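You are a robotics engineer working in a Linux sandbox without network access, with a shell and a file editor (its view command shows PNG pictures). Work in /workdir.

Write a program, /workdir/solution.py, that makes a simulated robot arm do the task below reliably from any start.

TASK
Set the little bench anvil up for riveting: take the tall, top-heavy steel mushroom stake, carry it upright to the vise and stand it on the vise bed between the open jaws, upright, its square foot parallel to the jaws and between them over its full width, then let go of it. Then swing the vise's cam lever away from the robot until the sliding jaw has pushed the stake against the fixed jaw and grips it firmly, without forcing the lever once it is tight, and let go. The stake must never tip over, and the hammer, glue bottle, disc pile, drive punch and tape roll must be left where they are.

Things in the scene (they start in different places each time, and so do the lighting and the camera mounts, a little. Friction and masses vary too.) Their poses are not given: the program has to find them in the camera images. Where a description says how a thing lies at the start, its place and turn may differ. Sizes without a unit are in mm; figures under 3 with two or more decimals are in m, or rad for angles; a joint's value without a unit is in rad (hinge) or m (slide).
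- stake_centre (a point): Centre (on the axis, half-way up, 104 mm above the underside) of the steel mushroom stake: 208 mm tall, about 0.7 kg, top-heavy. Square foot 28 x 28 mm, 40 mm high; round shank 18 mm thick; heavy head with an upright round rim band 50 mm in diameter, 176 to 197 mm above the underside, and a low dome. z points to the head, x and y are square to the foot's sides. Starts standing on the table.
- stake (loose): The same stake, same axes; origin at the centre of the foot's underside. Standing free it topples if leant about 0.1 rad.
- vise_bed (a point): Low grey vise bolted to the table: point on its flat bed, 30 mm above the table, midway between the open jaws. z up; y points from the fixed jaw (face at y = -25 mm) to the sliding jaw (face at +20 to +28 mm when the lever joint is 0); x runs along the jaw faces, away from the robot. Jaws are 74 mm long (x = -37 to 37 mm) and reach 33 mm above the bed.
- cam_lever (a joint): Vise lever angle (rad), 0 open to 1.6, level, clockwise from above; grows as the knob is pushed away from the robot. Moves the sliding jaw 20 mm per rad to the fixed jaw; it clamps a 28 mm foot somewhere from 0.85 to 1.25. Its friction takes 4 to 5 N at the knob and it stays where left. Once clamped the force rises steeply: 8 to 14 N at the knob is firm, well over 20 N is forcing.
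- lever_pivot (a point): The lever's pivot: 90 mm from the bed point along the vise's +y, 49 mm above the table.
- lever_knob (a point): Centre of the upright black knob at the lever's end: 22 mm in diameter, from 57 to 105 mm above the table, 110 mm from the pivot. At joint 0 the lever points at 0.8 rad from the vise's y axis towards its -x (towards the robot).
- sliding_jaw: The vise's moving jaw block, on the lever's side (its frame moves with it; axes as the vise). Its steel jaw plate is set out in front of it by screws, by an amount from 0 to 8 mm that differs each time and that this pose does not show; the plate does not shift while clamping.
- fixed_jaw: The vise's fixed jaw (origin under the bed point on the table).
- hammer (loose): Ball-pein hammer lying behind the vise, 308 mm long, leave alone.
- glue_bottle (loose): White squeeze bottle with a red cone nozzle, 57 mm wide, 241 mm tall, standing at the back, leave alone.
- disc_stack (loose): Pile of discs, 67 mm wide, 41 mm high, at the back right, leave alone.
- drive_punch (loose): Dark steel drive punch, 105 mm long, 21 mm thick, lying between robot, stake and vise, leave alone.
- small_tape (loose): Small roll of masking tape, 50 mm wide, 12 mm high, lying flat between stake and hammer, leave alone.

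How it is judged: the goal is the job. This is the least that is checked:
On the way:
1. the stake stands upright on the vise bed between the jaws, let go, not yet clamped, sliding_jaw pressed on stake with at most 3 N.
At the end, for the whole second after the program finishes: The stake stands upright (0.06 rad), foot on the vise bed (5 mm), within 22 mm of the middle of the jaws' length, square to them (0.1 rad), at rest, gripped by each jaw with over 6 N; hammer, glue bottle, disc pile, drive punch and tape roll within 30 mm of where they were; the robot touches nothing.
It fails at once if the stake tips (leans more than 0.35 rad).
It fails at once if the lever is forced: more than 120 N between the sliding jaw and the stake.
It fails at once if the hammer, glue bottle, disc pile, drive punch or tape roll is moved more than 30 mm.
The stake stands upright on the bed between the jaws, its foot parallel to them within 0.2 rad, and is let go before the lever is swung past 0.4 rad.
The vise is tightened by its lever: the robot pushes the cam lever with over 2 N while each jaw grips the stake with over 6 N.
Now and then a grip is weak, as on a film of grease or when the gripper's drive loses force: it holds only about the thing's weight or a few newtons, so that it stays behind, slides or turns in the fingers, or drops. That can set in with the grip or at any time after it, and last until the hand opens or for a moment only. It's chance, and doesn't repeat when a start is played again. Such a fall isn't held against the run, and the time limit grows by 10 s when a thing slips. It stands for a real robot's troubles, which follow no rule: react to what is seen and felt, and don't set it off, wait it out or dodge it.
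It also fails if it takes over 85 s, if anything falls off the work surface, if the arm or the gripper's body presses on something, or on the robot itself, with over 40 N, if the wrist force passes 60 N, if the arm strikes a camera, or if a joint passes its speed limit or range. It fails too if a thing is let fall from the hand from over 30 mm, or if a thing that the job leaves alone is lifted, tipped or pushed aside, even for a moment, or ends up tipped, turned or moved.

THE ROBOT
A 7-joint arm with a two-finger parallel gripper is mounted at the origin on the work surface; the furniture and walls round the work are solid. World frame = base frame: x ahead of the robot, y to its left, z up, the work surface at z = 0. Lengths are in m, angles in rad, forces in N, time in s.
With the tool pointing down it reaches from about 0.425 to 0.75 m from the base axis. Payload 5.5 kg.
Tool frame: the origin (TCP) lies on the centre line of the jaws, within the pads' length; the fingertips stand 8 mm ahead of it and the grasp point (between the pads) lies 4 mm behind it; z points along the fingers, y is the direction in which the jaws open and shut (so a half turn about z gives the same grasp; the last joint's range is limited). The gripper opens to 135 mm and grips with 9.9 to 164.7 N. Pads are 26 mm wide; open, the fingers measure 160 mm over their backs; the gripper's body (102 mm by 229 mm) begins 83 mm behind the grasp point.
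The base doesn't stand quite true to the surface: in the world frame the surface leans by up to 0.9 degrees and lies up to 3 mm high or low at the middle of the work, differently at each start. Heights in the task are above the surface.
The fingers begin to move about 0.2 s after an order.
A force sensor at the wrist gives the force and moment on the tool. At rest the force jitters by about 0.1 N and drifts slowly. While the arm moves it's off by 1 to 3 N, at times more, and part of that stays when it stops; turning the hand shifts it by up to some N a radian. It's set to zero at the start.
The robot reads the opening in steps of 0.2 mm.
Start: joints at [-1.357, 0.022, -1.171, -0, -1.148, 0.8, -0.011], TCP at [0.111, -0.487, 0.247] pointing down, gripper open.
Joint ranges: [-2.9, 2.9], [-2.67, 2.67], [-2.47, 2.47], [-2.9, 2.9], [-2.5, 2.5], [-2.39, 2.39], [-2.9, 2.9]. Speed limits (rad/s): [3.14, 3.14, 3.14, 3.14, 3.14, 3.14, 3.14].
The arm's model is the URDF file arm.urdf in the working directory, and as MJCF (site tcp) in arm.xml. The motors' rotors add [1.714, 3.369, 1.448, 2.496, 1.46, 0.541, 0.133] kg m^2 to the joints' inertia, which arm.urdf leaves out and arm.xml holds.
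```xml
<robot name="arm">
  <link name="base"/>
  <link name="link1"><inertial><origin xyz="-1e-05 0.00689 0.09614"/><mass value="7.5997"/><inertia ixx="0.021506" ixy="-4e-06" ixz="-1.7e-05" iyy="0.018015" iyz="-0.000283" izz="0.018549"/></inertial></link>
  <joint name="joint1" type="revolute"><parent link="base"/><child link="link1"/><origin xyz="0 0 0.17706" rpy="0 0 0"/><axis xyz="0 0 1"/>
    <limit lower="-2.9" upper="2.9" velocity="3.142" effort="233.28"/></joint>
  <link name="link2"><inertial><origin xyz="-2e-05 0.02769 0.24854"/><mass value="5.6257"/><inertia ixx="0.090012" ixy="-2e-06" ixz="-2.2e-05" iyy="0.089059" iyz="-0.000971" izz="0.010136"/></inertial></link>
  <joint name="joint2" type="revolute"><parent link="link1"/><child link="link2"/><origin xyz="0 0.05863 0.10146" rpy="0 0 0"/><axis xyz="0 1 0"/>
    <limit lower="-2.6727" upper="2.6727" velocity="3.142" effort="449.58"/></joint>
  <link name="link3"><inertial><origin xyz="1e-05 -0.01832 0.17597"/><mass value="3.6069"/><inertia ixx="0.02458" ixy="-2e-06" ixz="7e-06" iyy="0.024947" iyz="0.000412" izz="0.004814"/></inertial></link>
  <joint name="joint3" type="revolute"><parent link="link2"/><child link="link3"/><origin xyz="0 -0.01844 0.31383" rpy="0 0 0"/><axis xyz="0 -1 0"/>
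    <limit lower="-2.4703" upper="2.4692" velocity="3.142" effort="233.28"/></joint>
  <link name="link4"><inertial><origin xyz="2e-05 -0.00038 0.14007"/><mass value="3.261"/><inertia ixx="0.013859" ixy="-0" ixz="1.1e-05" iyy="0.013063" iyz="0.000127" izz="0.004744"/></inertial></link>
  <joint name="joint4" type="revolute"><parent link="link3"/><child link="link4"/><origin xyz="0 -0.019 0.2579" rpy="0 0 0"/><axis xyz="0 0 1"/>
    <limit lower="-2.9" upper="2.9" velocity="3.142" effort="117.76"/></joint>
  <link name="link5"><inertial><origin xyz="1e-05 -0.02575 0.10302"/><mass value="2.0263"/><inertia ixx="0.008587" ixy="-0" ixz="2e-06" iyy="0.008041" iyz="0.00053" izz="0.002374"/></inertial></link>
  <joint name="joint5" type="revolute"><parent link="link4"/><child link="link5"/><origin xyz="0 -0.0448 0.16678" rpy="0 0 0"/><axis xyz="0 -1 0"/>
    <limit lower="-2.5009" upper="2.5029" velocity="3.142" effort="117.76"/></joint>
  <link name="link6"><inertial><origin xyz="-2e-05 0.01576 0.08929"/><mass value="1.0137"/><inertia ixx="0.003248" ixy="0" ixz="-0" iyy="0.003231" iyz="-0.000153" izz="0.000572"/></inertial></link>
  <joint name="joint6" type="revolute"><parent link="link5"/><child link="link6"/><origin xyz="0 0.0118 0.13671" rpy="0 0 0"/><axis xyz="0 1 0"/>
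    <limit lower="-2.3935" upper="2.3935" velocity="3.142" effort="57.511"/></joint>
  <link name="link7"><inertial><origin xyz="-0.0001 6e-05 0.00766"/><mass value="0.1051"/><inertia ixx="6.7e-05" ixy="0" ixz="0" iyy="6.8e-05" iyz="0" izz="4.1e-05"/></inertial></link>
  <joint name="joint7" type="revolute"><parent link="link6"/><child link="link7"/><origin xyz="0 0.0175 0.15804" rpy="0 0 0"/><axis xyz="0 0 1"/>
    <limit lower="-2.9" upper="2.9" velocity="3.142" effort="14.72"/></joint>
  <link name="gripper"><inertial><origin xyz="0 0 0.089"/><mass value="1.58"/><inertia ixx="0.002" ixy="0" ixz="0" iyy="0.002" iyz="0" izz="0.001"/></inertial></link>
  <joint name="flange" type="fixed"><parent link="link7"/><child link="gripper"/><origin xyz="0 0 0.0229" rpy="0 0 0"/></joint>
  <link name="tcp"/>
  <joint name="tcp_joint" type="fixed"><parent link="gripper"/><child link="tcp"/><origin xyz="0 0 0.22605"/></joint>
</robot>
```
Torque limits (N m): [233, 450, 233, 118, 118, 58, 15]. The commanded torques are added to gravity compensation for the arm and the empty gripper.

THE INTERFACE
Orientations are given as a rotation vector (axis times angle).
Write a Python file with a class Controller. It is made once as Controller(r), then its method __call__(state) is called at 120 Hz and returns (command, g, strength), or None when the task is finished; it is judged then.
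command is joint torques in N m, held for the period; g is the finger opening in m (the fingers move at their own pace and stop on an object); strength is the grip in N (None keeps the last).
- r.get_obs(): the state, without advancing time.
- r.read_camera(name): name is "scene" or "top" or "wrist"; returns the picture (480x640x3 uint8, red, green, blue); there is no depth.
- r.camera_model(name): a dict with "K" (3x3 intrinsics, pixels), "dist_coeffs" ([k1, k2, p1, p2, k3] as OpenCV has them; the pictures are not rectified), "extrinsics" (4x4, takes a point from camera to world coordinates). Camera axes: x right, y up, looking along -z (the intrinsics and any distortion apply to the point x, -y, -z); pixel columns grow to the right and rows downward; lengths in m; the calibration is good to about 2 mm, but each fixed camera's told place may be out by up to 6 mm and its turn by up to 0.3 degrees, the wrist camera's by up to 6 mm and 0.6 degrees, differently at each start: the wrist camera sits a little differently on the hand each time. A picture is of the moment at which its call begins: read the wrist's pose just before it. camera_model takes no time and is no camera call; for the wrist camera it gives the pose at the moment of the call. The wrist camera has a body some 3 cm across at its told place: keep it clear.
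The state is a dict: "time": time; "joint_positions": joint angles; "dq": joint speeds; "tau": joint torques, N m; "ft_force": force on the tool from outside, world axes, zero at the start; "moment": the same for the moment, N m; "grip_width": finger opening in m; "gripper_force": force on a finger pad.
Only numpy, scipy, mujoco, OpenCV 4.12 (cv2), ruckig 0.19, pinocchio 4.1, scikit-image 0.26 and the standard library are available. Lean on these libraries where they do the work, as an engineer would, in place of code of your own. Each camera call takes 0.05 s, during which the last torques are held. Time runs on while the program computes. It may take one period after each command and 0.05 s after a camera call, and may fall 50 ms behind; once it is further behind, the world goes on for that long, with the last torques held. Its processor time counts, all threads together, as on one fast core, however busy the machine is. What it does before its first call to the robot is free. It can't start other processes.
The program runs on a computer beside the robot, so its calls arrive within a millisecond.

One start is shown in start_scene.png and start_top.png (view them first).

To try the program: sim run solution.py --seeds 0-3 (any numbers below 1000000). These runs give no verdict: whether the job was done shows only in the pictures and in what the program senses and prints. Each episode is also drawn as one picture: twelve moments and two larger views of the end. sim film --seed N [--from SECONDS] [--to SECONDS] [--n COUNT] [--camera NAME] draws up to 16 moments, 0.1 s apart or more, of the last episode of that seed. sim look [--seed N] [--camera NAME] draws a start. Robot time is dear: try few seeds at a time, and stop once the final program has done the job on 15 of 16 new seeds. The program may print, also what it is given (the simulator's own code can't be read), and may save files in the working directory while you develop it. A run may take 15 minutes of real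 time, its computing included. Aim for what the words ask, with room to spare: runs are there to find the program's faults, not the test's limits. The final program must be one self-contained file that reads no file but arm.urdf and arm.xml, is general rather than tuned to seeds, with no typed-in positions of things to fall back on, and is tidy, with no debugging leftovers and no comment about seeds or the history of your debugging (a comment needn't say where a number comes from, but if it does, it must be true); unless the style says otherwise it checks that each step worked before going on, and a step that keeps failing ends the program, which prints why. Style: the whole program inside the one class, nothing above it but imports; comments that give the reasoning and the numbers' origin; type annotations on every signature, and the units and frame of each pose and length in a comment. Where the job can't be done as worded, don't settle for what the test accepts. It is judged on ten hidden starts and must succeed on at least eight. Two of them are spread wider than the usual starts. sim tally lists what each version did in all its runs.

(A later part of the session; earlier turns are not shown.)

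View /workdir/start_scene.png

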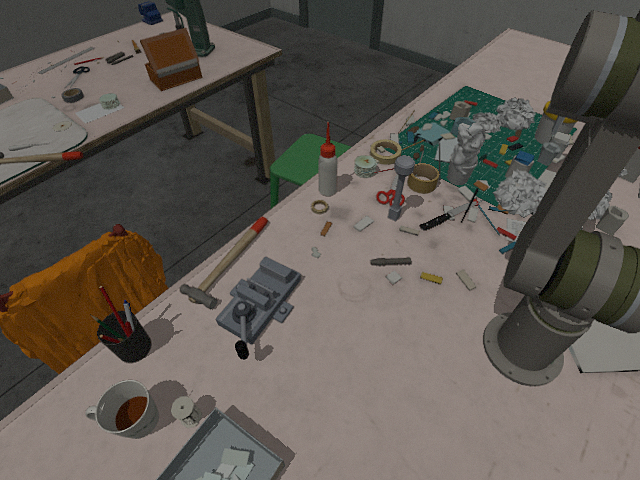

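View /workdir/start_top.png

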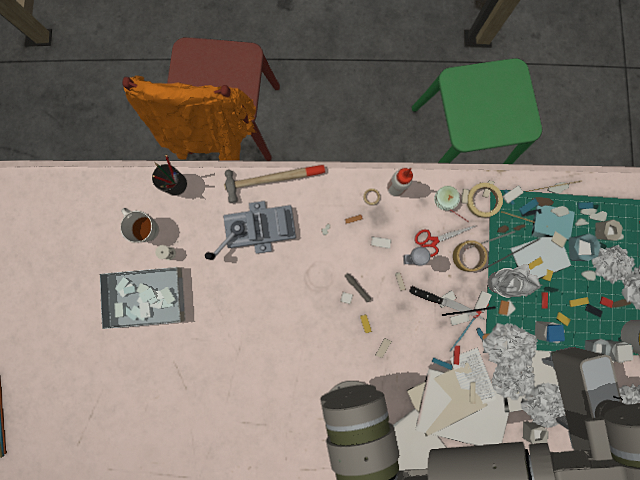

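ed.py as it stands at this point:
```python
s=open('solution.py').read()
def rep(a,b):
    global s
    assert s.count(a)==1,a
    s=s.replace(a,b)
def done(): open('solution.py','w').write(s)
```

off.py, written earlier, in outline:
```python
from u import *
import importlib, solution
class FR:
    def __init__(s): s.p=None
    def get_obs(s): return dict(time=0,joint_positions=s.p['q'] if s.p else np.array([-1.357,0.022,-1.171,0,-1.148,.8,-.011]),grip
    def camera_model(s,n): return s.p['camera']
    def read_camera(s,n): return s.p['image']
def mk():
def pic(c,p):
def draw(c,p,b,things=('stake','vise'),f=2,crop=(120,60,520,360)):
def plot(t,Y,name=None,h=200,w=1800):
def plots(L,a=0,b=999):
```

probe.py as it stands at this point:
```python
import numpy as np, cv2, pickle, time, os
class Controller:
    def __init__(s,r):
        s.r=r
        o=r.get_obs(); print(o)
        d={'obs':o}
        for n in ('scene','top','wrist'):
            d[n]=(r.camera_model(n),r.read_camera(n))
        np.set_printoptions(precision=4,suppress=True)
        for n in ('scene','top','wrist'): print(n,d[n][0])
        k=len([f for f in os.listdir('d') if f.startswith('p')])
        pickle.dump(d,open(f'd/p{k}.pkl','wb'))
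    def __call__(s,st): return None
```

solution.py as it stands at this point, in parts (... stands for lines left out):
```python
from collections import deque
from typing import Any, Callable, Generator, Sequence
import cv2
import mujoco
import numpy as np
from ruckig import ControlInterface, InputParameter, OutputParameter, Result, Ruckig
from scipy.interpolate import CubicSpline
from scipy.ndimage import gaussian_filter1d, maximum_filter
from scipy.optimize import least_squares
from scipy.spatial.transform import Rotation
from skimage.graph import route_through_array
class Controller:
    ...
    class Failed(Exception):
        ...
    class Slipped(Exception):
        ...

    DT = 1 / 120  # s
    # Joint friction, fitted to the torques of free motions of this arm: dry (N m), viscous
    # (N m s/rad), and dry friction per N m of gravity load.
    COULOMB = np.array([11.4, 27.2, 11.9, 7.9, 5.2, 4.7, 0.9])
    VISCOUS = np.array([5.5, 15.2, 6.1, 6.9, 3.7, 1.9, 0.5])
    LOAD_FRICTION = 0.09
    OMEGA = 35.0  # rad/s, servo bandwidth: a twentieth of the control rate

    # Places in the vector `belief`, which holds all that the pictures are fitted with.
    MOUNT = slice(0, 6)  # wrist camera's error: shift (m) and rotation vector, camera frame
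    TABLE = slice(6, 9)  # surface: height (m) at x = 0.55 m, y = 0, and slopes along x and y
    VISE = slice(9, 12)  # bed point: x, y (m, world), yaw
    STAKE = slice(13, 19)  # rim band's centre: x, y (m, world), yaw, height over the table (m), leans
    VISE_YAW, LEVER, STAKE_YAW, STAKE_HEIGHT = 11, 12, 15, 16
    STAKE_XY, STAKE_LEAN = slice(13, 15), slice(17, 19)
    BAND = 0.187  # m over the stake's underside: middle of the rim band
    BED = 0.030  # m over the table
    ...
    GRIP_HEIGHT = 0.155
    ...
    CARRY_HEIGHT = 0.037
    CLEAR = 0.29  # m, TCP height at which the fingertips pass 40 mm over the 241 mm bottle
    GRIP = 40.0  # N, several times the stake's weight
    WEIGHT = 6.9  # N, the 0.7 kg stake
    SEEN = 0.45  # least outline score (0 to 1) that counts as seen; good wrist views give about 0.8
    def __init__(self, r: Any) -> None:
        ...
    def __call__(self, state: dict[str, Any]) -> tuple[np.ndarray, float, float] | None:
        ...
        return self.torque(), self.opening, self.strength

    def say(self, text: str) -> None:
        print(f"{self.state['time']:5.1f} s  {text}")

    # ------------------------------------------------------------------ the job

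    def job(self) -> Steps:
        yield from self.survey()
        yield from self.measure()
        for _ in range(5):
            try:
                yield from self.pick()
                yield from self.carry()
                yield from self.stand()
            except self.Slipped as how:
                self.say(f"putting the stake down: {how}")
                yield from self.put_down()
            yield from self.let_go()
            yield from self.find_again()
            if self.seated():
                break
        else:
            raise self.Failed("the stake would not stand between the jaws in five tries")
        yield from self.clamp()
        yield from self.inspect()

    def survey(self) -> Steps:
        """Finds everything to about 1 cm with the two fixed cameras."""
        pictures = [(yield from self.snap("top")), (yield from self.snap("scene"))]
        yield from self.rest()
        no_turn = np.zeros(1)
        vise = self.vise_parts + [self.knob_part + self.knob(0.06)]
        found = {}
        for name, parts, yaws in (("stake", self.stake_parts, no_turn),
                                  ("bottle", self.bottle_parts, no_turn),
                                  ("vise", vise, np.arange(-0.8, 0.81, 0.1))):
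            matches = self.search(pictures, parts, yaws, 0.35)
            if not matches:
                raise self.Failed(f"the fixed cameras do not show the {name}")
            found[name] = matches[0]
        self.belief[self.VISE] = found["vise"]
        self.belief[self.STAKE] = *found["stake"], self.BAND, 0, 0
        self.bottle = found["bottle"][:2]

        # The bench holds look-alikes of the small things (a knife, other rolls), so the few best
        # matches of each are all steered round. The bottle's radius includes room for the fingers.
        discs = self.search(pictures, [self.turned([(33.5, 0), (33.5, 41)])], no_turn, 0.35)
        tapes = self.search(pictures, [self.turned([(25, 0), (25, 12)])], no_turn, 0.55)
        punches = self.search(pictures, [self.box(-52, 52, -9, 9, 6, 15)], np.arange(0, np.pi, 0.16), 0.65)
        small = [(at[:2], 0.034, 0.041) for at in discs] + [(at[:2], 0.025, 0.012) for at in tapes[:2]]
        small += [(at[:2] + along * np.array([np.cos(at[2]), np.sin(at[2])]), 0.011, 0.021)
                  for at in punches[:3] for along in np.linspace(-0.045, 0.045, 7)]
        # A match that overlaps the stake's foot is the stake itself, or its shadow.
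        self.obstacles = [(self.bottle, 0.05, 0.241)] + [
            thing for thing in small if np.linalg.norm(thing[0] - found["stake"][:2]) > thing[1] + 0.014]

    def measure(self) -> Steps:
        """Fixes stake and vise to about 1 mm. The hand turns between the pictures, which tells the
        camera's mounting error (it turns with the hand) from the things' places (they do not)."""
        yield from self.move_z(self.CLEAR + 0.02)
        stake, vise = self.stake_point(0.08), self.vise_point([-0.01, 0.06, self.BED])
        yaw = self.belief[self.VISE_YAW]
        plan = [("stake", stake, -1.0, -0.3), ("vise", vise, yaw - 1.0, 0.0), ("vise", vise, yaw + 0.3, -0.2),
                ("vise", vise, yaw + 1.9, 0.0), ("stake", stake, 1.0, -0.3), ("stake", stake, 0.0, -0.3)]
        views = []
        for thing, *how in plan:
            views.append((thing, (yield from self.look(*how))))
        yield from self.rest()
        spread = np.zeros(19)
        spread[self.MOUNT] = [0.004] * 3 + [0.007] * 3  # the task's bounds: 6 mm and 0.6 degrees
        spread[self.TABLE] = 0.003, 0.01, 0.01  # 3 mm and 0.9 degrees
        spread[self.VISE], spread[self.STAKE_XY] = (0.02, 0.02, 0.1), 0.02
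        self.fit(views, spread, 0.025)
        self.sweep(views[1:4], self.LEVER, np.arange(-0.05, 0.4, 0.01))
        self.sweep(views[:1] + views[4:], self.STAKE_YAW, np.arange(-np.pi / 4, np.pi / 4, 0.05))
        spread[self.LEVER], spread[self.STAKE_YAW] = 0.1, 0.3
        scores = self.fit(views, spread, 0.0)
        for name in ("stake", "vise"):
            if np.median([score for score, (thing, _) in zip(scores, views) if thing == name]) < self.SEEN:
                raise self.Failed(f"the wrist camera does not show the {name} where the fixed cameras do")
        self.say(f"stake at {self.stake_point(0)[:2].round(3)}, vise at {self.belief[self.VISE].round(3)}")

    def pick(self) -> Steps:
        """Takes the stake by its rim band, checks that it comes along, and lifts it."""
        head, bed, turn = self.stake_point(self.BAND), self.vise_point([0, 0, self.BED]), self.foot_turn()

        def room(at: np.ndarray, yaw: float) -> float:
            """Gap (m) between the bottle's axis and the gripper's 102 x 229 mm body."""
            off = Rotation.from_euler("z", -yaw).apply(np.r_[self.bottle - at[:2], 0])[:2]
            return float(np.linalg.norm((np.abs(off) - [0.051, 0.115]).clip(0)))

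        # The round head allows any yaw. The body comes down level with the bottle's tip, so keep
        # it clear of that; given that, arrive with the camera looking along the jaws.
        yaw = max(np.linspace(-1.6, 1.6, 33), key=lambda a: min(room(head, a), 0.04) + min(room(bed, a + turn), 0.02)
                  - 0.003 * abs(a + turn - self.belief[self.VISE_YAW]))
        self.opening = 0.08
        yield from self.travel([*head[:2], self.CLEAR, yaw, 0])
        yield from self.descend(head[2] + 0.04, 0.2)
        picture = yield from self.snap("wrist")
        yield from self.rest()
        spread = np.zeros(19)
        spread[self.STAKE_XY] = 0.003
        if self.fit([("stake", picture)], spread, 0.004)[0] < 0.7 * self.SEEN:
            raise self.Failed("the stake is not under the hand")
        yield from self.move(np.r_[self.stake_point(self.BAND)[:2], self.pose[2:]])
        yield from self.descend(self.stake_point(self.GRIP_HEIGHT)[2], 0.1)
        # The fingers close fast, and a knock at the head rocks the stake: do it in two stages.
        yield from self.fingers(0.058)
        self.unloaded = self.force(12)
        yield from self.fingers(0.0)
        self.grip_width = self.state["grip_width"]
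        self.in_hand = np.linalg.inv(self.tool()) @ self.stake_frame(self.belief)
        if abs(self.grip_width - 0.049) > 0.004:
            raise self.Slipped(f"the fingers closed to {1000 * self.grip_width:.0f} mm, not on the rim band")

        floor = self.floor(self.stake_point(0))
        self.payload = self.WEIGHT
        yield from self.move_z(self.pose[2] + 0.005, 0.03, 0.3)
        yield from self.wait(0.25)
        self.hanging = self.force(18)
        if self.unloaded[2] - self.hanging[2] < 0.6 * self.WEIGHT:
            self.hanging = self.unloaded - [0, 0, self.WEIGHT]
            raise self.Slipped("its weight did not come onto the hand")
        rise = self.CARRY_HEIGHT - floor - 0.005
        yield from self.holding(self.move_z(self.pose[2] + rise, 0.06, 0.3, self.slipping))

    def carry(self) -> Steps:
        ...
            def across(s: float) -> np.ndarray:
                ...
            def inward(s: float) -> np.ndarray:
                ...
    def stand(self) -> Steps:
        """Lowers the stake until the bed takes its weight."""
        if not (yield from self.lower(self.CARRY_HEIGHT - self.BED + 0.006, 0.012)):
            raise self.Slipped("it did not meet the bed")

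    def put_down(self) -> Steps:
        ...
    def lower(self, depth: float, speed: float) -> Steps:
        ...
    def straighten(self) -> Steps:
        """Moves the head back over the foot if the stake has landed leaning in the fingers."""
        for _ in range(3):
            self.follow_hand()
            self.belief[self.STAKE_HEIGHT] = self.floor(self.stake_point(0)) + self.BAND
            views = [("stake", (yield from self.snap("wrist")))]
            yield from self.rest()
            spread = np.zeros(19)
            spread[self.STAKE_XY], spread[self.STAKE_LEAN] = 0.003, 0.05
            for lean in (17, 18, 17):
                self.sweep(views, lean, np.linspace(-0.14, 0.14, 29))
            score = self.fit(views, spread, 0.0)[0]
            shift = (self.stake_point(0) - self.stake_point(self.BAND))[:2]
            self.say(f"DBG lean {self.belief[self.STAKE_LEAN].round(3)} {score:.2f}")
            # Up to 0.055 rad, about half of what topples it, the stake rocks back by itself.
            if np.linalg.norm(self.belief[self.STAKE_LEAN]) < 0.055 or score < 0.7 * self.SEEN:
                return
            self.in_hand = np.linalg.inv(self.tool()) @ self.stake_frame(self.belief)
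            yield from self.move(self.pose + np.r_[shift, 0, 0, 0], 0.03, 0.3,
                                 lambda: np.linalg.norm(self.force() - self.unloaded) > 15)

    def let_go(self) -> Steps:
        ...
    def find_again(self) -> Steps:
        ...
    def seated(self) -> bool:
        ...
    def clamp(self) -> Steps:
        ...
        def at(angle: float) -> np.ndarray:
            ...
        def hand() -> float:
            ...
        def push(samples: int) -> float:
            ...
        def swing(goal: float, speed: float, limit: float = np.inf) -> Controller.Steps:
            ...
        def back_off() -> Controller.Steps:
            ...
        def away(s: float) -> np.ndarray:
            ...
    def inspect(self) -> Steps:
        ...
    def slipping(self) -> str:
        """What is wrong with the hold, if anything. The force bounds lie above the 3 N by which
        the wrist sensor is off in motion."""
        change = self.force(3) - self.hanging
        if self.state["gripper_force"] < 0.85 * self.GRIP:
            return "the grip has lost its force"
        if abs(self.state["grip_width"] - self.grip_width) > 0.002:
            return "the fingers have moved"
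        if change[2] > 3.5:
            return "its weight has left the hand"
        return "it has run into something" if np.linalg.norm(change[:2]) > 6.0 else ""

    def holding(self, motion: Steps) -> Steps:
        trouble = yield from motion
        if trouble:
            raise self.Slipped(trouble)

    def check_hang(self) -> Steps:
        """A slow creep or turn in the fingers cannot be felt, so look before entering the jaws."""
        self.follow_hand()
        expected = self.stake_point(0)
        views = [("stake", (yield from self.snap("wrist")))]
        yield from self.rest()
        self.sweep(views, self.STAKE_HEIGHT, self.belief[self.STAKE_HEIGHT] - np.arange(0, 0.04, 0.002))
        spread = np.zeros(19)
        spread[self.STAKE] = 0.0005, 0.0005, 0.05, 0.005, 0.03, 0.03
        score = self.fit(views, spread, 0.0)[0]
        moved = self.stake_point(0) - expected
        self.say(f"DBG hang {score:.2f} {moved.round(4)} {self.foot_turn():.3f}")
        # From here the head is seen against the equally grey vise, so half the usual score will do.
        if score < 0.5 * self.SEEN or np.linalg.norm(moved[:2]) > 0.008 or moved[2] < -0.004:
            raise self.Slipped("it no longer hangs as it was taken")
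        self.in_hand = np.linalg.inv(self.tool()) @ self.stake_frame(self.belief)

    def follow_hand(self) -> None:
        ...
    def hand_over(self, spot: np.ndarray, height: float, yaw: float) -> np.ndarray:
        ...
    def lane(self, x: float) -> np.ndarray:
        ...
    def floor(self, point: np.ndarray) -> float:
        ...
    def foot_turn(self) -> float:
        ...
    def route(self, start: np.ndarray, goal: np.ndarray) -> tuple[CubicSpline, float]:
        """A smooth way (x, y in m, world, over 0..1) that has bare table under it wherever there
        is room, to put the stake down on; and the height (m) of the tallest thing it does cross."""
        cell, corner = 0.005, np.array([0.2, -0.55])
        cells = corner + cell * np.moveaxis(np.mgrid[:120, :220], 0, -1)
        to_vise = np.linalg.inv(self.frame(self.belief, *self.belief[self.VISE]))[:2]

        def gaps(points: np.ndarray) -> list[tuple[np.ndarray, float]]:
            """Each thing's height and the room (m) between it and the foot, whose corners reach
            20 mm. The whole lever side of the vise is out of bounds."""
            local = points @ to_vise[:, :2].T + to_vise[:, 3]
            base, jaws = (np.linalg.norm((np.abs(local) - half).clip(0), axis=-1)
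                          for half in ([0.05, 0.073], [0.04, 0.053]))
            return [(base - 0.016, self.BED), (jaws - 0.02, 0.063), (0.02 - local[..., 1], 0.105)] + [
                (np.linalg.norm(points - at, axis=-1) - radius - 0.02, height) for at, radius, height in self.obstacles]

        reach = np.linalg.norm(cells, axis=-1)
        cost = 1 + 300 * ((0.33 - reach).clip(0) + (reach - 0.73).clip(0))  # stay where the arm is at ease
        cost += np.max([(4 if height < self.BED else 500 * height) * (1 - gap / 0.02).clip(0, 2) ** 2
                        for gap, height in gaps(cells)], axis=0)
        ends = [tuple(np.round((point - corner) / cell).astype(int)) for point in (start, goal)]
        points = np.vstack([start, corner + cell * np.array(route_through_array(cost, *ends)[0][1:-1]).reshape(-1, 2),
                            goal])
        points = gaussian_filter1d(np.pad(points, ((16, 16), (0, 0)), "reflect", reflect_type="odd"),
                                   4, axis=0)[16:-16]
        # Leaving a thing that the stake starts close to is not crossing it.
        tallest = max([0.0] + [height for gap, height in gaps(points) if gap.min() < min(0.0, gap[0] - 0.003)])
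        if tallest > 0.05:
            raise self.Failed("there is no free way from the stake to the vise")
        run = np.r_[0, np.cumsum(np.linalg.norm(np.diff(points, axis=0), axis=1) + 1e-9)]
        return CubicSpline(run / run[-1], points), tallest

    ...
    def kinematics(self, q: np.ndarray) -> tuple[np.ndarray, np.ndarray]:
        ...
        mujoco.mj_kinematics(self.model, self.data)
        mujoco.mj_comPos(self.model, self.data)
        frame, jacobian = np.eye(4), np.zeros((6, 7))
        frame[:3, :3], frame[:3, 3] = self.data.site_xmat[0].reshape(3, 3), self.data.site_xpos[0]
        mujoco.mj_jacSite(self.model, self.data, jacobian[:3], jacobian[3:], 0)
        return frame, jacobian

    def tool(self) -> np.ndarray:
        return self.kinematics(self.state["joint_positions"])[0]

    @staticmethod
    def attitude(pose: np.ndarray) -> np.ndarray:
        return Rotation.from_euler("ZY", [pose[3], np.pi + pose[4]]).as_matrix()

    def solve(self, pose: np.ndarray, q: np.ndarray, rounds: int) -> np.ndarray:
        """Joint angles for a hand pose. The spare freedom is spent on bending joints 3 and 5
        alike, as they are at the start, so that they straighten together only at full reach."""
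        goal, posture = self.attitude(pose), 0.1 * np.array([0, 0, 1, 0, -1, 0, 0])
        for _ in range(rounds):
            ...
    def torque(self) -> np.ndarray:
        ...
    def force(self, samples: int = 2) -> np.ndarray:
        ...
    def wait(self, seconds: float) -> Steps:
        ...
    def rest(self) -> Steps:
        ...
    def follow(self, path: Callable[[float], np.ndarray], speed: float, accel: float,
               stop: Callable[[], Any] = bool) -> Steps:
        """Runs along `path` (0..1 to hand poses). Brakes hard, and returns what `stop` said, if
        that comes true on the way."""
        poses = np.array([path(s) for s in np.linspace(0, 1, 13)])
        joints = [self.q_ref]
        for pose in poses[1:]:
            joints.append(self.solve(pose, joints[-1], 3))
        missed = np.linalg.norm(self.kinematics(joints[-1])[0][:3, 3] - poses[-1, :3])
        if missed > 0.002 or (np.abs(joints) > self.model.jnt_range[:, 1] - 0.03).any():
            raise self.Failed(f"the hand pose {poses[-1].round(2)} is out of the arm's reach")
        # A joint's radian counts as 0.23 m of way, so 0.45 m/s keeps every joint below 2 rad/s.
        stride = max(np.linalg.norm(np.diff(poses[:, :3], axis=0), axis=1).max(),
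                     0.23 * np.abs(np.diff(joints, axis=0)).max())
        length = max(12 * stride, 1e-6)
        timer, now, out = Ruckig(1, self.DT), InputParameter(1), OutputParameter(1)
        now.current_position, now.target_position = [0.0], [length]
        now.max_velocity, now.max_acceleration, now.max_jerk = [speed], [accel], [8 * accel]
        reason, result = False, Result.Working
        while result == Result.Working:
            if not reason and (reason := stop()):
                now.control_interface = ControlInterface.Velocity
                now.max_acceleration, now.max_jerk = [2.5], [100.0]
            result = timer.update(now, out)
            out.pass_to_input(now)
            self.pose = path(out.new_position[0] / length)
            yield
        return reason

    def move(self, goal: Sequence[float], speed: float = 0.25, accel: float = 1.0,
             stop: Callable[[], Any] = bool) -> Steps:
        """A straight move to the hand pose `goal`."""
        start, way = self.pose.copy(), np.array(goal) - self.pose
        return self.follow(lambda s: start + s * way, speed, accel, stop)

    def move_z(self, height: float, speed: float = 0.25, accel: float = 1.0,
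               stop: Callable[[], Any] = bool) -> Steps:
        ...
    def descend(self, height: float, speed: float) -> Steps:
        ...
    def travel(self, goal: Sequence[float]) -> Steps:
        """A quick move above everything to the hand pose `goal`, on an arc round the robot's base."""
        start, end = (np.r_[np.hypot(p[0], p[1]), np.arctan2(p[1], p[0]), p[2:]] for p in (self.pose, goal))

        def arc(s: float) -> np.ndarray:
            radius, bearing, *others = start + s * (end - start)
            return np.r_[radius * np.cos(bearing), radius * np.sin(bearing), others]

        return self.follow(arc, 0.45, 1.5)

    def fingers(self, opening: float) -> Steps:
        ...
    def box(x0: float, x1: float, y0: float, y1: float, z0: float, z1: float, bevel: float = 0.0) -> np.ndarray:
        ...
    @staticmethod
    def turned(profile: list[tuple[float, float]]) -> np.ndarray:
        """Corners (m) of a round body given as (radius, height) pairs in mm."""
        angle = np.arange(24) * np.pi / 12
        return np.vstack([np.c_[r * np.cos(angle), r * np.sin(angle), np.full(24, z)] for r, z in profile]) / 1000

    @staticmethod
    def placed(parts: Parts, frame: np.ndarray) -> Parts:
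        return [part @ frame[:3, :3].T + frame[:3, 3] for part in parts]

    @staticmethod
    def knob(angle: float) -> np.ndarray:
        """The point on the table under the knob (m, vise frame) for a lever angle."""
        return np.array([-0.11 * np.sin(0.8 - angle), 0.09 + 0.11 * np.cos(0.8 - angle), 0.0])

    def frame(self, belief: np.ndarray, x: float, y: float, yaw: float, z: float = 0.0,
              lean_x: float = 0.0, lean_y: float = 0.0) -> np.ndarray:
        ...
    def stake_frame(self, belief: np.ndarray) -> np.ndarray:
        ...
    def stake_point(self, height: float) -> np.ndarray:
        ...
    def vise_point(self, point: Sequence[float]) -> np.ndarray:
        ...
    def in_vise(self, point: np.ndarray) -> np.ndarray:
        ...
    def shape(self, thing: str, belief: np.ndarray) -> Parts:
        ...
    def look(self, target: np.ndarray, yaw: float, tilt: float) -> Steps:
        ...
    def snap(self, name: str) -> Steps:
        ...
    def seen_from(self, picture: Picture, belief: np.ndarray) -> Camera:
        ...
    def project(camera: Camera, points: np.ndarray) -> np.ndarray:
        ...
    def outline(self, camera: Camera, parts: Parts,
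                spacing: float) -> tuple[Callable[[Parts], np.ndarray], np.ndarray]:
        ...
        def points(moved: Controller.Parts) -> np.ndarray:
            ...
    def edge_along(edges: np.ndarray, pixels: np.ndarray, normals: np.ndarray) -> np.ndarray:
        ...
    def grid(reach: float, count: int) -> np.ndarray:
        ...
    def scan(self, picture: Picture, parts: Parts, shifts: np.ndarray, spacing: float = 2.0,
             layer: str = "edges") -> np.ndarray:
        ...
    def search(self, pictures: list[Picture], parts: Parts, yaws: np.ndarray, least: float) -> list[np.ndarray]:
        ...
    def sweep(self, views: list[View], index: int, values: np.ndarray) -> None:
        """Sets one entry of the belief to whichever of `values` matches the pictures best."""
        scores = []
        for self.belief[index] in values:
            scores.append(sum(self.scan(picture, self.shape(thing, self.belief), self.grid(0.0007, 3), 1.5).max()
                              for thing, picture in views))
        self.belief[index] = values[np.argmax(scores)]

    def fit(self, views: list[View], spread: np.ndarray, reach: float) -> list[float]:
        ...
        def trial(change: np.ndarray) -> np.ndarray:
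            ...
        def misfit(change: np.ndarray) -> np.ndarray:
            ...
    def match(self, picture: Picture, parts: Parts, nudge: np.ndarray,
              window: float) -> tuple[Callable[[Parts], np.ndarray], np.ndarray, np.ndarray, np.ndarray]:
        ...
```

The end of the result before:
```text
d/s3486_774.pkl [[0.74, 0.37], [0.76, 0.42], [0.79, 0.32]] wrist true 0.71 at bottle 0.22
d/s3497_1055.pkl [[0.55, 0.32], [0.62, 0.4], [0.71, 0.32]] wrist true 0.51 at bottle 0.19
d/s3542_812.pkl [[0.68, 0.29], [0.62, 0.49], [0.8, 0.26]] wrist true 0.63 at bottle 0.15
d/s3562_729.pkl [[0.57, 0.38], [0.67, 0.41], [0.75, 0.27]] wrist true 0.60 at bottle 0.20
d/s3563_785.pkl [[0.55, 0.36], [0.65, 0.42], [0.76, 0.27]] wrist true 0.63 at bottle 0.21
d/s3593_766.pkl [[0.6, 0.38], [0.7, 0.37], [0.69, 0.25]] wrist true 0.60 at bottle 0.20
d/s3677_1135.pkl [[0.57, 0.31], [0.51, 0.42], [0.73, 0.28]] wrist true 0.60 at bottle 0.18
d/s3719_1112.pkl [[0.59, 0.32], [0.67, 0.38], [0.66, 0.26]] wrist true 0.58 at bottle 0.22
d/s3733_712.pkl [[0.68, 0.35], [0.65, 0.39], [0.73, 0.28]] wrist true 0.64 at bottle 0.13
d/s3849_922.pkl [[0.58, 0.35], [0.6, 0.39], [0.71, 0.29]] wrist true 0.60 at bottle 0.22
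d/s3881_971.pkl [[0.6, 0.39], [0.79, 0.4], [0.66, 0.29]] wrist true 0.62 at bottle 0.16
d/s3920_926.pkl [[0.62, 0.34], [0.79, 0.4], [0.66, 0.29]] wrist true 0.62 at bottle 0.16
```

```bash
cd /workdir; python - <<'E'
from ed import *
import ed,re
a=ed.s.index('    def survey('); b=ed.s.index('        # The bench holds look-alikes')
ed.s=ed.s[:a]+'''    def survey(self) -> Steps:
        """Finds everything to about 1 cm with the two fixed cameras. Returns the places (x, y in m,
        yaw; world) that look like the stake, best first."""
        pictures = [(yield from self.snap("top")), (yield from self.snap("scene"))]
        yield from self.rest()

        def red_cap(at: np.ndarray) -> bool:
            """The outline alone also fits other upright things, so ask the top camera for the colour."""
            column, row = self.project(pictures[0]["camera"], np.array([[*at[:2], 0.172]]))[0]
            patch = cv2.getRectSubPix(pictures[0]["image"], (11, 11), (column, row))
            return bool(np.mean(patch[..., 0] > 1.5 * patch[..., 1]) > 0.3)

        no_turn = np.zeros(1)
        stakes = self.search(pictures, self.stake_parts, no_turn, 0.25)
        bottles = [at for at in self.search(pictures, self.bottle_parts, no_turn, 0.25) if red_cap(at)]
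        vises = self.search(pictures, self.vise_parts + [self.knob_part + self.knob(0.06)],
                            np.arange(-0.8, 0.81, 0.1), 0.35)
        for name, places in (("stake", stakes), ("bottle", bottles), ("vise", vises)):
            if not places:
                raise self.Failed(f"the fixed cameras do not show the {name}")
        self.belief[self.VISE], self.bottle = vises[0], bottles[0][:2]

'''+ed.s[b:]
a=ed.s.index('        small = [(at[:2]'); b=ed.s.index('        yield from self.rest()\n        spread = np.zeros(19)\n        spread[self.MOUNT]')
ed.s=ed.s[:a]+'''        self.obstacles = [(self.bottle, 0.05, 0.241)]
        self.obstacles += [(at[:2], 0.034, 0.041) for at in discs]
        self.obstacles += [(at[:2], 0.025, 0.012) for at in tapes[:2]]
        self.obstacles += [(at[:2] + along * np.array([np.cos(at[2]), np.sin(at[2])]), 0.011, 0.021)
                           for at in punches[:3] for along in np.linspace(-0.045, 0.045, 7)]
        return stakes

    def measure(self, stakes: list[np.ndarray]) -> Steps:
        """Fixes stake and vise to about 1 mm. The hand turns between the pictures, which tells the
        camera's mounting error (it turns with the hand) from the things' places (they do not)."""
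        yield from self.move_z(self.CLEAR + 0.02)
        for place in stakes[:4]:  # the bottle can hide the stake from a fixed camera and so demote it
            self.belief[self.STAKE] = *place, self.BAND, 0, 0
            picture = yield from self.look(self.stake_point(0.08), -1.0, -0.3)
            if self.scan(picture, self.shape("stake", self.belief), self.grid(0.025, 41), 3.0).max() > 0.7 * self.SEEN:
                break
        else:
            raise self.Failed("none of the likely places holds the stake")
        stake, vise = self.stake_point(0.08), self.vise_point([-0.01, 0.06, self.BED])
        yaw = self.belief[self.VISE_YAW]
        views = [("stake", picture)]
        for thing, *how in (("vise", vise, yaw - 1.0, 0.0), ("vise", vise, yaw + 0.3, -0.2),
                            ("vise", vise, yaw + 1.9, 0.0), ("stake", stake, 1.0, -0.3), ("stake", stake, 0.0, -0.3)):
            views.append((thing, (yield from self.look(*how))))
'''+ed.s[b:]
rep('''        yield from self.survey()
        yield from self.measure()
''','''        stakes = yield from self.survey()
        yield from self.measure(stakes)
''')
rep('''        to_vise = np.linalg.inv(self.frame(self.belief, *self.belief[self.VISE]))[:2]
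''','''        to_vise = np.linalg.inv(self.frame(self.belief, *self.belief[self.VISE]))[:2]
        # A match that overlaps the stake's foot is the stake itself, or its shadow.
        things = [thing for thing in self.obstacles if np.linalg.norm(thing[0] - start) > thing[1] + 0.014]
''')
rep("for at, radius, height in self.obstacles]","for at, radius, height in things]")
rep('''        head, bed, turn = self.stake_point(self.BAND), self.vise_point([0, 0, self.BED]), self.foot_turn()

        def room(at: np.ndarray, yaw: float) -> float:''','''        head, turn = self.stake_point(self.BAND), self.foot_turn()

        def room(yaw: float) -> float:''')
rep("self.bottle - at[:2], 0]","self.bottle - head[:2], 0]")
rep('''        yaw = max(np.linspace(-1.6, 1.6, 33), key=lambda a: min(room(head, a), 0.04) + min(room(bed, a + turn), 0.02)
                  - 0.003 * abs(a + turn - self.belief[self.VISE_YAW]))''','''        yaw = max(np.linspace(-1.6, 1.6, 33),
                  key=lambda a: min(room(a), 0.04) - 0.003 * abs(a + turn - self.belief[self.VISE_YAW]))''')
rep('''        if not (yield from self.lower(self.CARRY_HEIGHT - self.BED + 0.006, 0.012)):
            raise self.Slipped("it did not meet the bed")
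''','''        bed = self.pose[2] - (self.CARRY_HEIGHT - self.BED)  # m, world: TCP height at which it should
        if not (yield from self.lower(self.pose[2] - bed + 0.006, 0.012)):
            raise self.Slipped("it did not meet the bed")
        if self.pose[2] > bed + 0.004:
            raise self.Slipped("it met the bed early, so it has slid in the fingers")
''')
rep('''            for lean in (17, 18, 17):
                self.sweep(views, lean, np.linspace(-0.14, 0.14, 29))''','''            for axis in (0, 1, 0):
                self.sweep(views, self.STAKE_LEAN.start + axis, np.linspace(-0.14, 0.14, 29))''')
rep('''        for self.belief[index] in values:
''','''        for value in values:
            self.belief[index] = value
''')
rep('''        Brakes''' if False else '''that comes true on the way."""''','''that comes true on the way (the default, bool(), never does)."""''')
rep('''        """A quick move above everything to the hand pose `goal`, on an arc round the robot's base."""''',
'''        """A quick move above everything to the hand pose `goal`, on an arc round the robot's base."""''')
rep("OMEGA = 35.0  # rad/s, servo bandwidth: a twentieth of the control rate","OMEGA = 35.0  # rad/s, servo bandwidth: about a twentieth of the control rate")
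rep('''        """What is wrong with the hold, if anything. The force bounds lie above the 3 N by which
        the wrist sensor is off in motion."""''','''        """What is wrong with the hold, if anything. A sound grip reads steady to a few per cent;
        the bounds on the wrist force lie above the 3 N by which that sensor is off in motion."""''')
rep("def attitude(pose: np.ndarray) -> np.ndarray:\n","def attitude(pose: np.ndarray) -> np.ndarray:\n        \"\"\"The rotation (tool to world) of a hand pose.\"\"\"\n")
rep("def tool(self) -> np.ndarray:\n","def tool(self) -> np.ndarray:\n        \"\"\"The tool's measured frame (4 x 4, m, world).\"\"\"\n")
rep("def placed(parts: Parts, frame: np.ndarray) -> Parts:\n","def placed(parts: Parts, frame: np.ndarray) -> Parts:\n        \"\"\"Takes a shape (m) from `frame` to the world.\"\"\"\n")
rep('''               stop: Callable[[], Any] = bool) -> Steps:
        return self.move(np.r_''','''               stop: Callable[[], Any] = bool) -> Steps:
        """A vertical move of the TCP to `height` (m, world)."""
        return self.move(np.r_''')
rep("def holding(self, motion: Steps) -> Steps:\n","def holding(self, motion: Steps) -> Steps:\n        \"\"\"Runs a motion that `slipping` watches over, and passes its complaint on.\"\"\"\n")
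rep("def job(self) -> Steps:\n","def job(self) -> Steps:\n        \"\"\"The whole task. After every letting go the stake is looked at, and taken again if need be.\"\"\"\n")
ed.s=re.sub(r' *self\.say\(f"DBG.*\n','',ed.s)
done()
E
grep -n DBG solution.py; awk 'length>120' solution.py
cat > t5.py <<'E'
from off import *
import glob
def sets():
    for k in range(14):
        d=pickle.load(open(f'd/p{k}.pkl','rb')); yield [dict(name=n,camera=d[n][0],image=d[n][1],q=d['obs']['joint_positions'],w=.135) for n in ('top','scene')]
    for f in sorted(glob.glob('d/s*.pkl')): yield load(f[3:-4])[0][:2]
for P in sets():
    c=mk(); pp=[pic(c,p) for p in P]; o=[]
    for at in c.search(pp,c.bottle_parts,np.zeros(1),.25):
        u,v=c.project(pp[0]['camera'],np.array([[*at[:2],.172]]))[0]; p=cv2.getRectSubPix(pp[0]['image'],(11,11),(u,v)); o.append(round(float(np.mean(p[...,0]>1.5*p[...,1])),2))
    print(o)
E
python t5.py; sed -n 105,300p solution.py
```

```text
[0.97, 0.05, 0.0, 0.0, 0.0, 0.01]
[0.99, 0.17, 0.0, 0.0, 0.0, 0.0]
[0.92, 0.0, 0.19, 0.0, 0.0, 0.0]
[0.98, 0.1, 0.0, 0.0, 0.0, 0.0, 0.0, 0.0, 0.01]
[0.98, 0.12, 0.0, 0.0, 0.0]
[0.9, 0.19, 0.0, 0.0, 0.0, 0.0, 0.0, 0.0]
[0.98, 0.11, 0.0, 0.0, 0.0, 0.0]
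[1.0, 0.0, 0.19, 0.0, 0.0, 0.0]
[0.88, 0.11, 0.0, 0.0, 0.0, 0.02]
[0.98, 0.23, 0.0, 0.0, 0.0]
[0.99, 0.16, 0.0, 0.0, 0.0, 0.0, 0.0, 0.0]
[0.99, 0.08, 0.0, 0.02, 0.0, 1.0]
[0.99, 0.05, 0.0, 0.06, 0.0, 0.0, 0.0, 0.0]
[1.0, 0.14, 0.0, 0.0, 0.0, 0.01, 0.0]
[0.88, 0.0, 0.05, 0.0, 0.0, 0.0, 0.0, 0.0]
[1.0, 0.13, 0.0, 0.0, 0.0, 0.02]
[0.95, 0.0, 0.18, 0.0, 0.0, 0.0]
[0.85, 0.24, 0.0, 0.0, 0.0, 1.0, 0.0, 0.0, 0.0]
[0.83, 0.19, 0.0, 0.0, 0.0, 0.0, 0.0, 0.0]
[1.0, 0.01, 0.0, 0.0, 0.0, 0.0, 0.02]
[1.0, 0.06, 0.0, 1.0, 0.0, 0.01]
[0.98, 0.17, 0.0, 0.0, 0.0, 0.0, 0.01, 0.0, 0.0, 0.0]
[0.99, 0.12, 0.0, 0.0, 0.0, 0.0, 0.0]
[1.0, 0.17, 0.0, 0.0, 0.0, 0.0]
[0.95, 0.12, 0.0, 0.0, 0.0, 0.0]
[0.95, 0.02, 0.0, 0.0, 0.0, 0.0, 0.0, 0.0, 0.14]
        self.payload = 0.0  # N
        self.resting = False
        self.opening, self.strength = 0.135, self.GRIP  # m, N
        self.forces = deque([np.zeros(3)], maxlen=24)
        self.steps = self.job()

    def __call__(self, state: dict[str, Any]) -> tuple[np.ndarray, float, float] | None:
        self.state = state
        self.forces.append(np.array(state["ft_force"]))
        try:
            next(self.steps)
        except StopIteration:
            return None
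        except self.Failed as why:
            self.say(f"giving up: {why}")
            return None
        return self.torque(), self.opening, self.strength

    def say(self, text: str) -> None:
        print(f"{self.state['time']:5.1f} s  {text}")

    # ------------------------------------------------------------------ the job

    def job(self) -> Steps:
        """The whole task. After every letting go the stake is looked at, and taken again if need be."""
        stakes = yield from self.survey()
        yield from self.measure(stakes)
        for _ in range(5):
            try:
                yield from self.pick()
                yield from self.carry()
                yield from self.stand()
            except self.Slipped as how:
                self.say(f"putting the stake down: {how}")
                yield from self.put_down()
            yield from self.let_go()
            yield from self.find_again()
            if self.seated():
                break
        else:
            raise self.Failed("the stake would not stand between the jaws in five tries")
        yield from self.clamp()
        yield from self.inspect()

    def survey(self) -> Steps:
        """Finds everything to about 1 cm with the two fixed cameras. Returns the places (x, y in m,
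        yaw; world) that look like the stake, best first."""
        pictures = [(yield from self.snap("top")), (yield from self.snap("scene"))]
        yield from self.rest()

        def red_cap(at: np.ndarray) -> bool:
            """The outline alone also fits other upright things, so ask the top camera for the colour."""
            column, row = self.project(pictures[0]["camera"], np.array([[*at[:2], 0.172]]))[0]
            patch = cv2.getRectSubPix(pictures[0]["image"], (11, 11), (column, row))
            return bool(np.mean(patch[..., 0] > 1.5 * patch[..., 1]) > 0.3)

        no_turn = np.zeros(1)
        stakes = self.search(pictures, self.stake_parts, no_turn, 0.25)
        bottles = [at for at in self.search(pictures, self.bottle_parts, no_turn, 0.25) if red_cap(at)]
        vises = self.search(pictures, self.vise_parts + [self.knob_part + self.knob(0.06)],
                            np.arange(-0.8, 0.81, 0.1), 0.35)
        for name, places in (("stake", stakes), ("bottle", bottles), ("vise", vises)):
            if not places:
                raise self.Failed(f"the fixed cameras do not show the {name}")
        self.belief[self.VISE], self.bottle = vises[0], bottles[0][:2]

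        # The bench holds look-alikes of the small things (a knife, other rolls), so the few best
        # matches of each are all steered round. The bottle's radius includes room for the fingers.
        discs = self.search(pictures, [self.turned([(33.5, 0), (33.5, 41)])], no_turn, 0.35)
        tapes = self.search(pictures, [self.turned([(25, 0), (25, 12)])], no_turn, 0.55)
        punches = self.search(pictures, [self.box(-52, 52, -9, 9, 6, 15)], np.arange(0, np.pi, 0.16), 0.65)
        self.obstacles = [(self.bottle, 0.05, 0.241)]
        self.obstacles += [(at[:2], 0.034, 0.041) for at in discs]
        self.obstacles += [(at[:2], 0.025, 0.012) for at in tapes[:2]]
        self.obstacles += [(at[:2] + along * np.array([np.cos(at[2]), np.sin(at[2])]), 0.011, 0.021)
                           for at in punches[:3] for along in np.linspace(-0.045, 0.045, 7)]
        return stakes

    def measure(self, stakes: list[np.ndarray]) -> Steps:
        """Fixes stake and vise to about 1 mm. The hand turns between the pictures, which tells the
        camera's mounting error (it turns with the hand) from the things' places (they do not)."""
        yield from self.move_z(self.CLEAR + 0.02)
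        for place in stakes[:4]:  # the bottle can hide the stake from a fixed camera and so demote it
            self.belief[self.STAKE] = *place, self.BAND, 0, 0
            picture = yield from self.look(self.stake_point(0.08), -1.0, -0.3)
            if self.scan(picture, self.shape("stake", self.belief), self.grid(0.025, 41), 3.0).max() > 0.7 * self.SEEN:
                break
        else:
            raise self.Failed("none of the likely places holds the stake")
        stake, vise = self.stake_point(0.08), self.vise_point([-0.01, 0.06, self.BED])
        yaw = self.belief[self.VISE_YAW]
        views = [("stake", picture)]
        for thing, *how in (("vise", vise, yaw - 1.0, 0.0), ("vise", vise, yaw + 0.3, -0.2),
                            ("vise", vise, yaw + 1.9, 0.0), ("stake", stake, 1.0, -0.3), ("stake", stake, 0.0, -0.3)):
            views.append((thing, (yield from self.look(*how))))
        yield from self.rest()
        spread = np.zeros(19)
        spread[self.MOUNT] = [0.004] * 3 + [0.007] * 3  # the task's bounds: 6 mm and 0.6 degrees
        spread[self.TABLE] = 0.003, 0.01, 0.01  # 3 mm and 0.9 degrees
        spread[self.VISE], spread[self.STAKE_XY] = (0.02, 0.02, 0.1), 0.02
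        self.fit(views, spread, 0.025)
        self.sweep(views[1:4], self.LEVER, np.arange(-0.05, 0.4, 0.01))
        self.sweep(views[:1] + views[4:], self.STAKE_YAW, np.arange(-np.pi / 4, np.pi / 4, 0.05))
        spread[self.LEVER], spread[self.STAKE_YAW] = 0.1, 0.3
        scores = self.fit(views, spread, 0.0)
        for name in ("stake", "vise"):
            if np.median([score for score, (thing, _) in zip(scores, views) if thing == name]) < self.SEEN:
                raise self.Failed(f"the wrist camera does not show the {name} where the fixed cameras do")
        self.say(f"stake at {self.stake_point(0)[:2].round(3)}, vise at {self.belief[self.VISE].round(3)}")

    def pick(self) -> Steps:
        """Takes the stake by its rim band, checks that it comes along, and lifts it."""
        head, turn = self.stake_point(self.BAND), self.foot_turn()

        def room(yaw: float) -> float:
            """Gap (m) between the bottle's axis and the gripper's 102 x 229 mm body."""
            off = Rotation.from_euler("z", -yaw).apply(np.r_[self.bottle - head[:2], 0])[:2]
            return float(np.linalg.norm((np.abs(off) - [0.051, 0.115]).clip(0)))

        # The round head allows any yaw. The body comes down level with the bottle's tip, so keep
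        # it clear of that; given that, arrive with the camera looking along the jaws.
        yaw = max(np.linspace(-1.6, 1.6, 33),
                  key=lambda a: min(room(a), 0.04) - 0.003 * abs(a + turn - self.belief[self.VISE_YAW]))
        self.opening = 0.08
        yield from self.travel([*head[:2], self.CLEAR, yaw, 0])
        yield from self.descend(head[2] + 0.04, 0.2)
        picture = yield from self.snap("wrist")
        yield from self.rest()
        spread = np.zeros(19)
        spread[self.STAKE_XY] = 0.003
        if self.fit([("stake", picture)], spread, 0.004)[0] < 0.7 * self.SEEN:
            raise self.Failed("the stake is not under the hand")
        yield from self.move(np.r_[self.stake_point(self.BAND)[:2], self.pose[2:]])
        yield from self.descend(self.stake_point(self.GRIP_HEIGHT)[2], 0.1)
        # The fingers close fast, and a knock at the head rocks the stake: do it in two stages.
        yield from self.fingers(0.058)
        self.unloaded = self.force(12)
        yield from self.fingers(0.0)
        self.grip_width = self.state["grip_width"]
        self.in_hand = np.linalg.inv(self.tool()) @ self.stake_frame(self.belief)
        if abs(self.grip_width - 0.049) > 0.004:
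            raise self.Slipped(f"the fingers closed to {1000 * self.grip_width:.0f} mm, not on the rim band")

        floor = self.floor(self.stake_point(0))
        self.payload = self.WEIGHT
        yield from self.move_z(self.pose[2] + 0.005, 0.03, 0.3)
        yield from self.wait(0.25)
        self.hanging = self.force(18)
        if self.unloaded[2] - self.hanging[2] < 0.6 * self.WEIGHT:
            self.hanging = self.unloaded - [0, 0, self.WEIGHT]
            raise self.Slipped("its weight did not come onto the hand")
        rise = self.CARRY_HEIGHT - floor - 0.005
        yield from self.holding(self.move_z(self.pose[2] + rise, 0.06, 0.3, self.slipping))

    def carry(self) -> Steps:
        """Brings the stake over the table to the jaws' open end, and from there in between them."""
        self.follow_hand()
        yaw = self.pose[3] + self.foot_turn()
        if self.floor(self.stake_point(0)) == 0:
            door = self.hand_over(self.lane(-0.075), self.CARRY_HEIGHT, yaw)
            route, tallest = self.route(self.pose[:2], door[:2])
            higher = max(tallest + 0.008 - self.CARRY_HEIGHT, 0.0)
            yield from self.holding(self.move_z(self.pose[2] + higher, 0.06, 0.3, self.slipping))
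            start = self.pose.copy()
            door[2] += higher

            def across(s: float) -> np.ndarray:
                return np.r_[route(s), start[2:] + s * (door - start)[2:]]

            # Slow enough to stop within 1 cm, half the lean that topples a stake that has landed.
            yield from self.holding(self.follow(across, 0.12, 0.3, self.slipping))
            yield from self.check_hang()
            yaw = self.pose[3] + self.foot_turn()
            yield from self.holding(self.move(self.hand_over(self.lane(-0.075), self.CARRY_HEIGHT, yaw),
                                              0.05, 0.3, self.slipping))

            def inward(s: float) -> np.ndarray:
                return self.hand_over(self.lane(-0.075 * (1 - s)), self.CARRY_HEIGHT, yaw)

            yield from self.holding(self.follow(inward, 0.08, 0.6, self.slipping))
        else:
            yield from self.holding(self.move(self.hand_over(self.lane(0), self.CARRY_HEIGHT, yaw),
                                              0.04, 0.3, self.slipping))

    def stand(self) -> Steps:
        """Lowers the stake until the bed takes its weight."""
        bed = self.pose[2] - (self.CARRY_HEIGHT - self.BED)  # m, world: TCP height at which it should
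        if not (yield from self.lower(self.pose[2] - bed + 0.006, 0.012)):
            raise self.Slipped("it did not meet the bed")
        if self.pose[2] > bed + 0.004:
            raise self.Slipped("it met the bed early, so it has slid in the fingers")

    def put_down(self) -> Steps:
        """Stands a stake that slipped, or may be about to, on whatever lies under it."""
        yield from self.wait(0.15)
        self.follow_hand()
```

```bash
cd /workdir; python - <<'E'
from ed import *
rep('''        yield from self.holding(self.move_z(self.pose[2] + rise, 0.06, 0.3, self.slipping))
''','''        yield from self.holding(self.move_z(self.pose[2] + rise, 0.06, 0.3, self.slipping))
        if floor == 0:  # a grip that bears nearly the weight feels sound yet leaves the stake behind
            yield from self.check_hang()
''')
rep('''"""A slow creep or turn in the fingers cannot be felt, so look before entering the jaws."""''',
'''"""A slow creep or turn in the fingers cannot be felt, so look how the stake really hangs."""''')
rep("# From here the head is seen against the equally grey vise, so half the usual score will do.","# The head may be seen against the equally grey vise, so half the usual score will do.")
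rep('''        bed = self.pose[2] - (self.CARRY_HEIGHT - self.BED)  # m, world: TCP height at which it should
        if not (yield from self.lower(self.pose[2] - bed + 0.006, 0.012)):''','''        gap = self.CARRY_HEIGHT - self.BED
        expected = self.pose[2] - gap  # m, world: the TCP's height at touchdown
        if not (yield from self.lower(gap + 0.006, 0.012)):''')
rep("self.pose[2] > bed + 0.004","self.pose[2] > expected + 0.004")
rep("np.mean(patch[..., 0] > 1.5 * patch[..., 1]) > 0.3","np.mean(patch[..., 0] > 1.5 * patch[..., 1]) > 0.5")
done()
E
time sim run solution.py --seeds 100-107
```

```text
seed 100: ran (58.18 s, 3.87 s of it while the program computed)
  peaks (forces smoothed over 0.04 s; joint_speed as a share of its limit): {'wrist_N': 12.04, 'joint_speed': 0.62}
  printed:
     13.2 s  stake at [ 0.585 -0.25 ], vise at [ 0.44   0.123 -0.283]
     19.4 s  putting the stake down: it no longer hangs as it was taken
     53.5 s  lever at 1.19 rad with 10.9 N on the knob
     56.9 s  done: the stake is clamped at x = -1.4 mm, y = -10.3 mm in the vise
seed 101: ran (43.31 s, 3.04 s of it while the program computed)
  peaks (forces smoothed over 0.04 s; joint_speed as a share of its limit): {'wrist_N': 10.68, 'joint_speed': 0.61}
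  printed:
     11.8 s  stake at [ 0.576 -0.047], vise at [0.48  0.146 0.056]
     38.8 s  lever at 1.19 rad with 9.0 N on the knob
     42.0 s  done: the stake is clamped at x = -0.7 mm, y = -10.7 mm in the vise
seed 102: ran (45.18 s, 3.04 s of it while the program computed)
  peaks (forces smoothed over 0.04 s; joint_speed as a share of its limit): {'wrist_N': 11.96, 'joint_speed': 0.61}
  printed:
     11.9 s  stake at [ 0.593 -0.206], vise at [ 0.542  0.163 -0.122]
     40.6 s  lever at 1.18 rad with 10.0 N on the knob
     43.9 s  done: the stake is clamped at x = -0.7 mm, y = -10.9 mm in the vise
seed 103: ran (40.57 s, 2.7 s of it while the program computed)
  peaks (forces smoothed over 0.04 s; joint_speed as a share of its limit): {'wrist_N': 12.64, 'joint_speed': 0.62}
  printed:
     10.9 s  stake at [ 0.571 -0.14 ], vise at [ 0.629 -0.014 -0.104]
     36.2 s  lever at 1.01 rad with 10.7 N on the knob
     39.3 s  done: the stake is clamped at x = -0.7 mm, y = -10.6 mm in the vise
seed 104: ran (49.83 s, 2.66 s of it while the program computed)
  peaks (forces smoothed over 0.04 s; joint_speed as a share of its limit): {'wrist_N': 12.58, 'joint_speed': 0.62}
  printed:
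     11.1 s  stake at [ 0.478 -0.108], vise at [ 0.519  0.076 -0.224]
     16.6 s  putting the stake down: its weight did not come onto the hand
     45.4 s  lever at 0.95 rad with 10.6 N on the knob
     48.5 s  done: the stake is clamped at x = -0.1 mm, y = -10.8 mm in the vise
seed 105: ran (39.48 s, 2.08 s of it while the program computed)
  peaks (forces smoothed over 0.04 s; joint_speed as a share of its limit): {'wrist_N': 12.29, 'joint_speed': 0.62}
  printed:
     10.9 s  stake at [ 0.414 -0.087], vise at [0.467 0.067 0.111]
     35.1 s  lever at 1.02 rad with 10.2 N on the knob
     38.2 s  done: the stake is clamped at x = -0.5 mm, y = -11.0 mm in the vise
seed 106: ran (43.61 s, 2.31 s of it while the program computed)
  peaks (forces smoothed over 0.04 s; joint_speed as a share of its limit): {'wrist_N': 11.1, 'joint_speed': 0.61}
  printed:
     11.2 s  stake at [ 0.576 -0.126], vise at [ 0.581  0.094 -0.025]
     39.0 s  lever at 1.25 rad with 9.5 N on the knob
     42.3 s  done: the stake is clamped at x = 0.4 mm, y = -10.7 mm in the vise
seed 107: ran (38.83 s, 2.42 s of it while the program computed)
  peaks (forces smoothed over 0.04 s; joint_speed as a share of its limit): {'wrist_N': 12.3, 'joint_speed': 0.61}
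  printed:
     10.5 s  stake at [ 0.441 -0.   ], vise at [ 0.558  0.012 -0.232]
     34.4 s  lever at 0.92 rad with 11.0 N on the knob
     37.5 s  done: the stake is clamped at x = -0.4 mm, y = -10.8 mm in the vise
seed 100 drawn, picture: /workdir/pics/film_45_100.png
seed 101 drawn, picture: /workdir/pics/film_45_101.png
seed 102 drawn, picture: /workdir/pics/film_45_102.png
seed 103 drawn, picture: /workdir/pics/film_45_103.png
seed 104 drawn, picture: /workdir/pics/film_45_104.png
seed 105 drawn, picture: /workdir/pics/film_45_105.png
seed 106 drawn, picture: /workdir/pics/film_45_106.png
seed 107 drawn, picture: /workdir/pics/film_45_107.png
8 run

real	4m11.571s
user	0m0.050s
sys	0m0.013s
```

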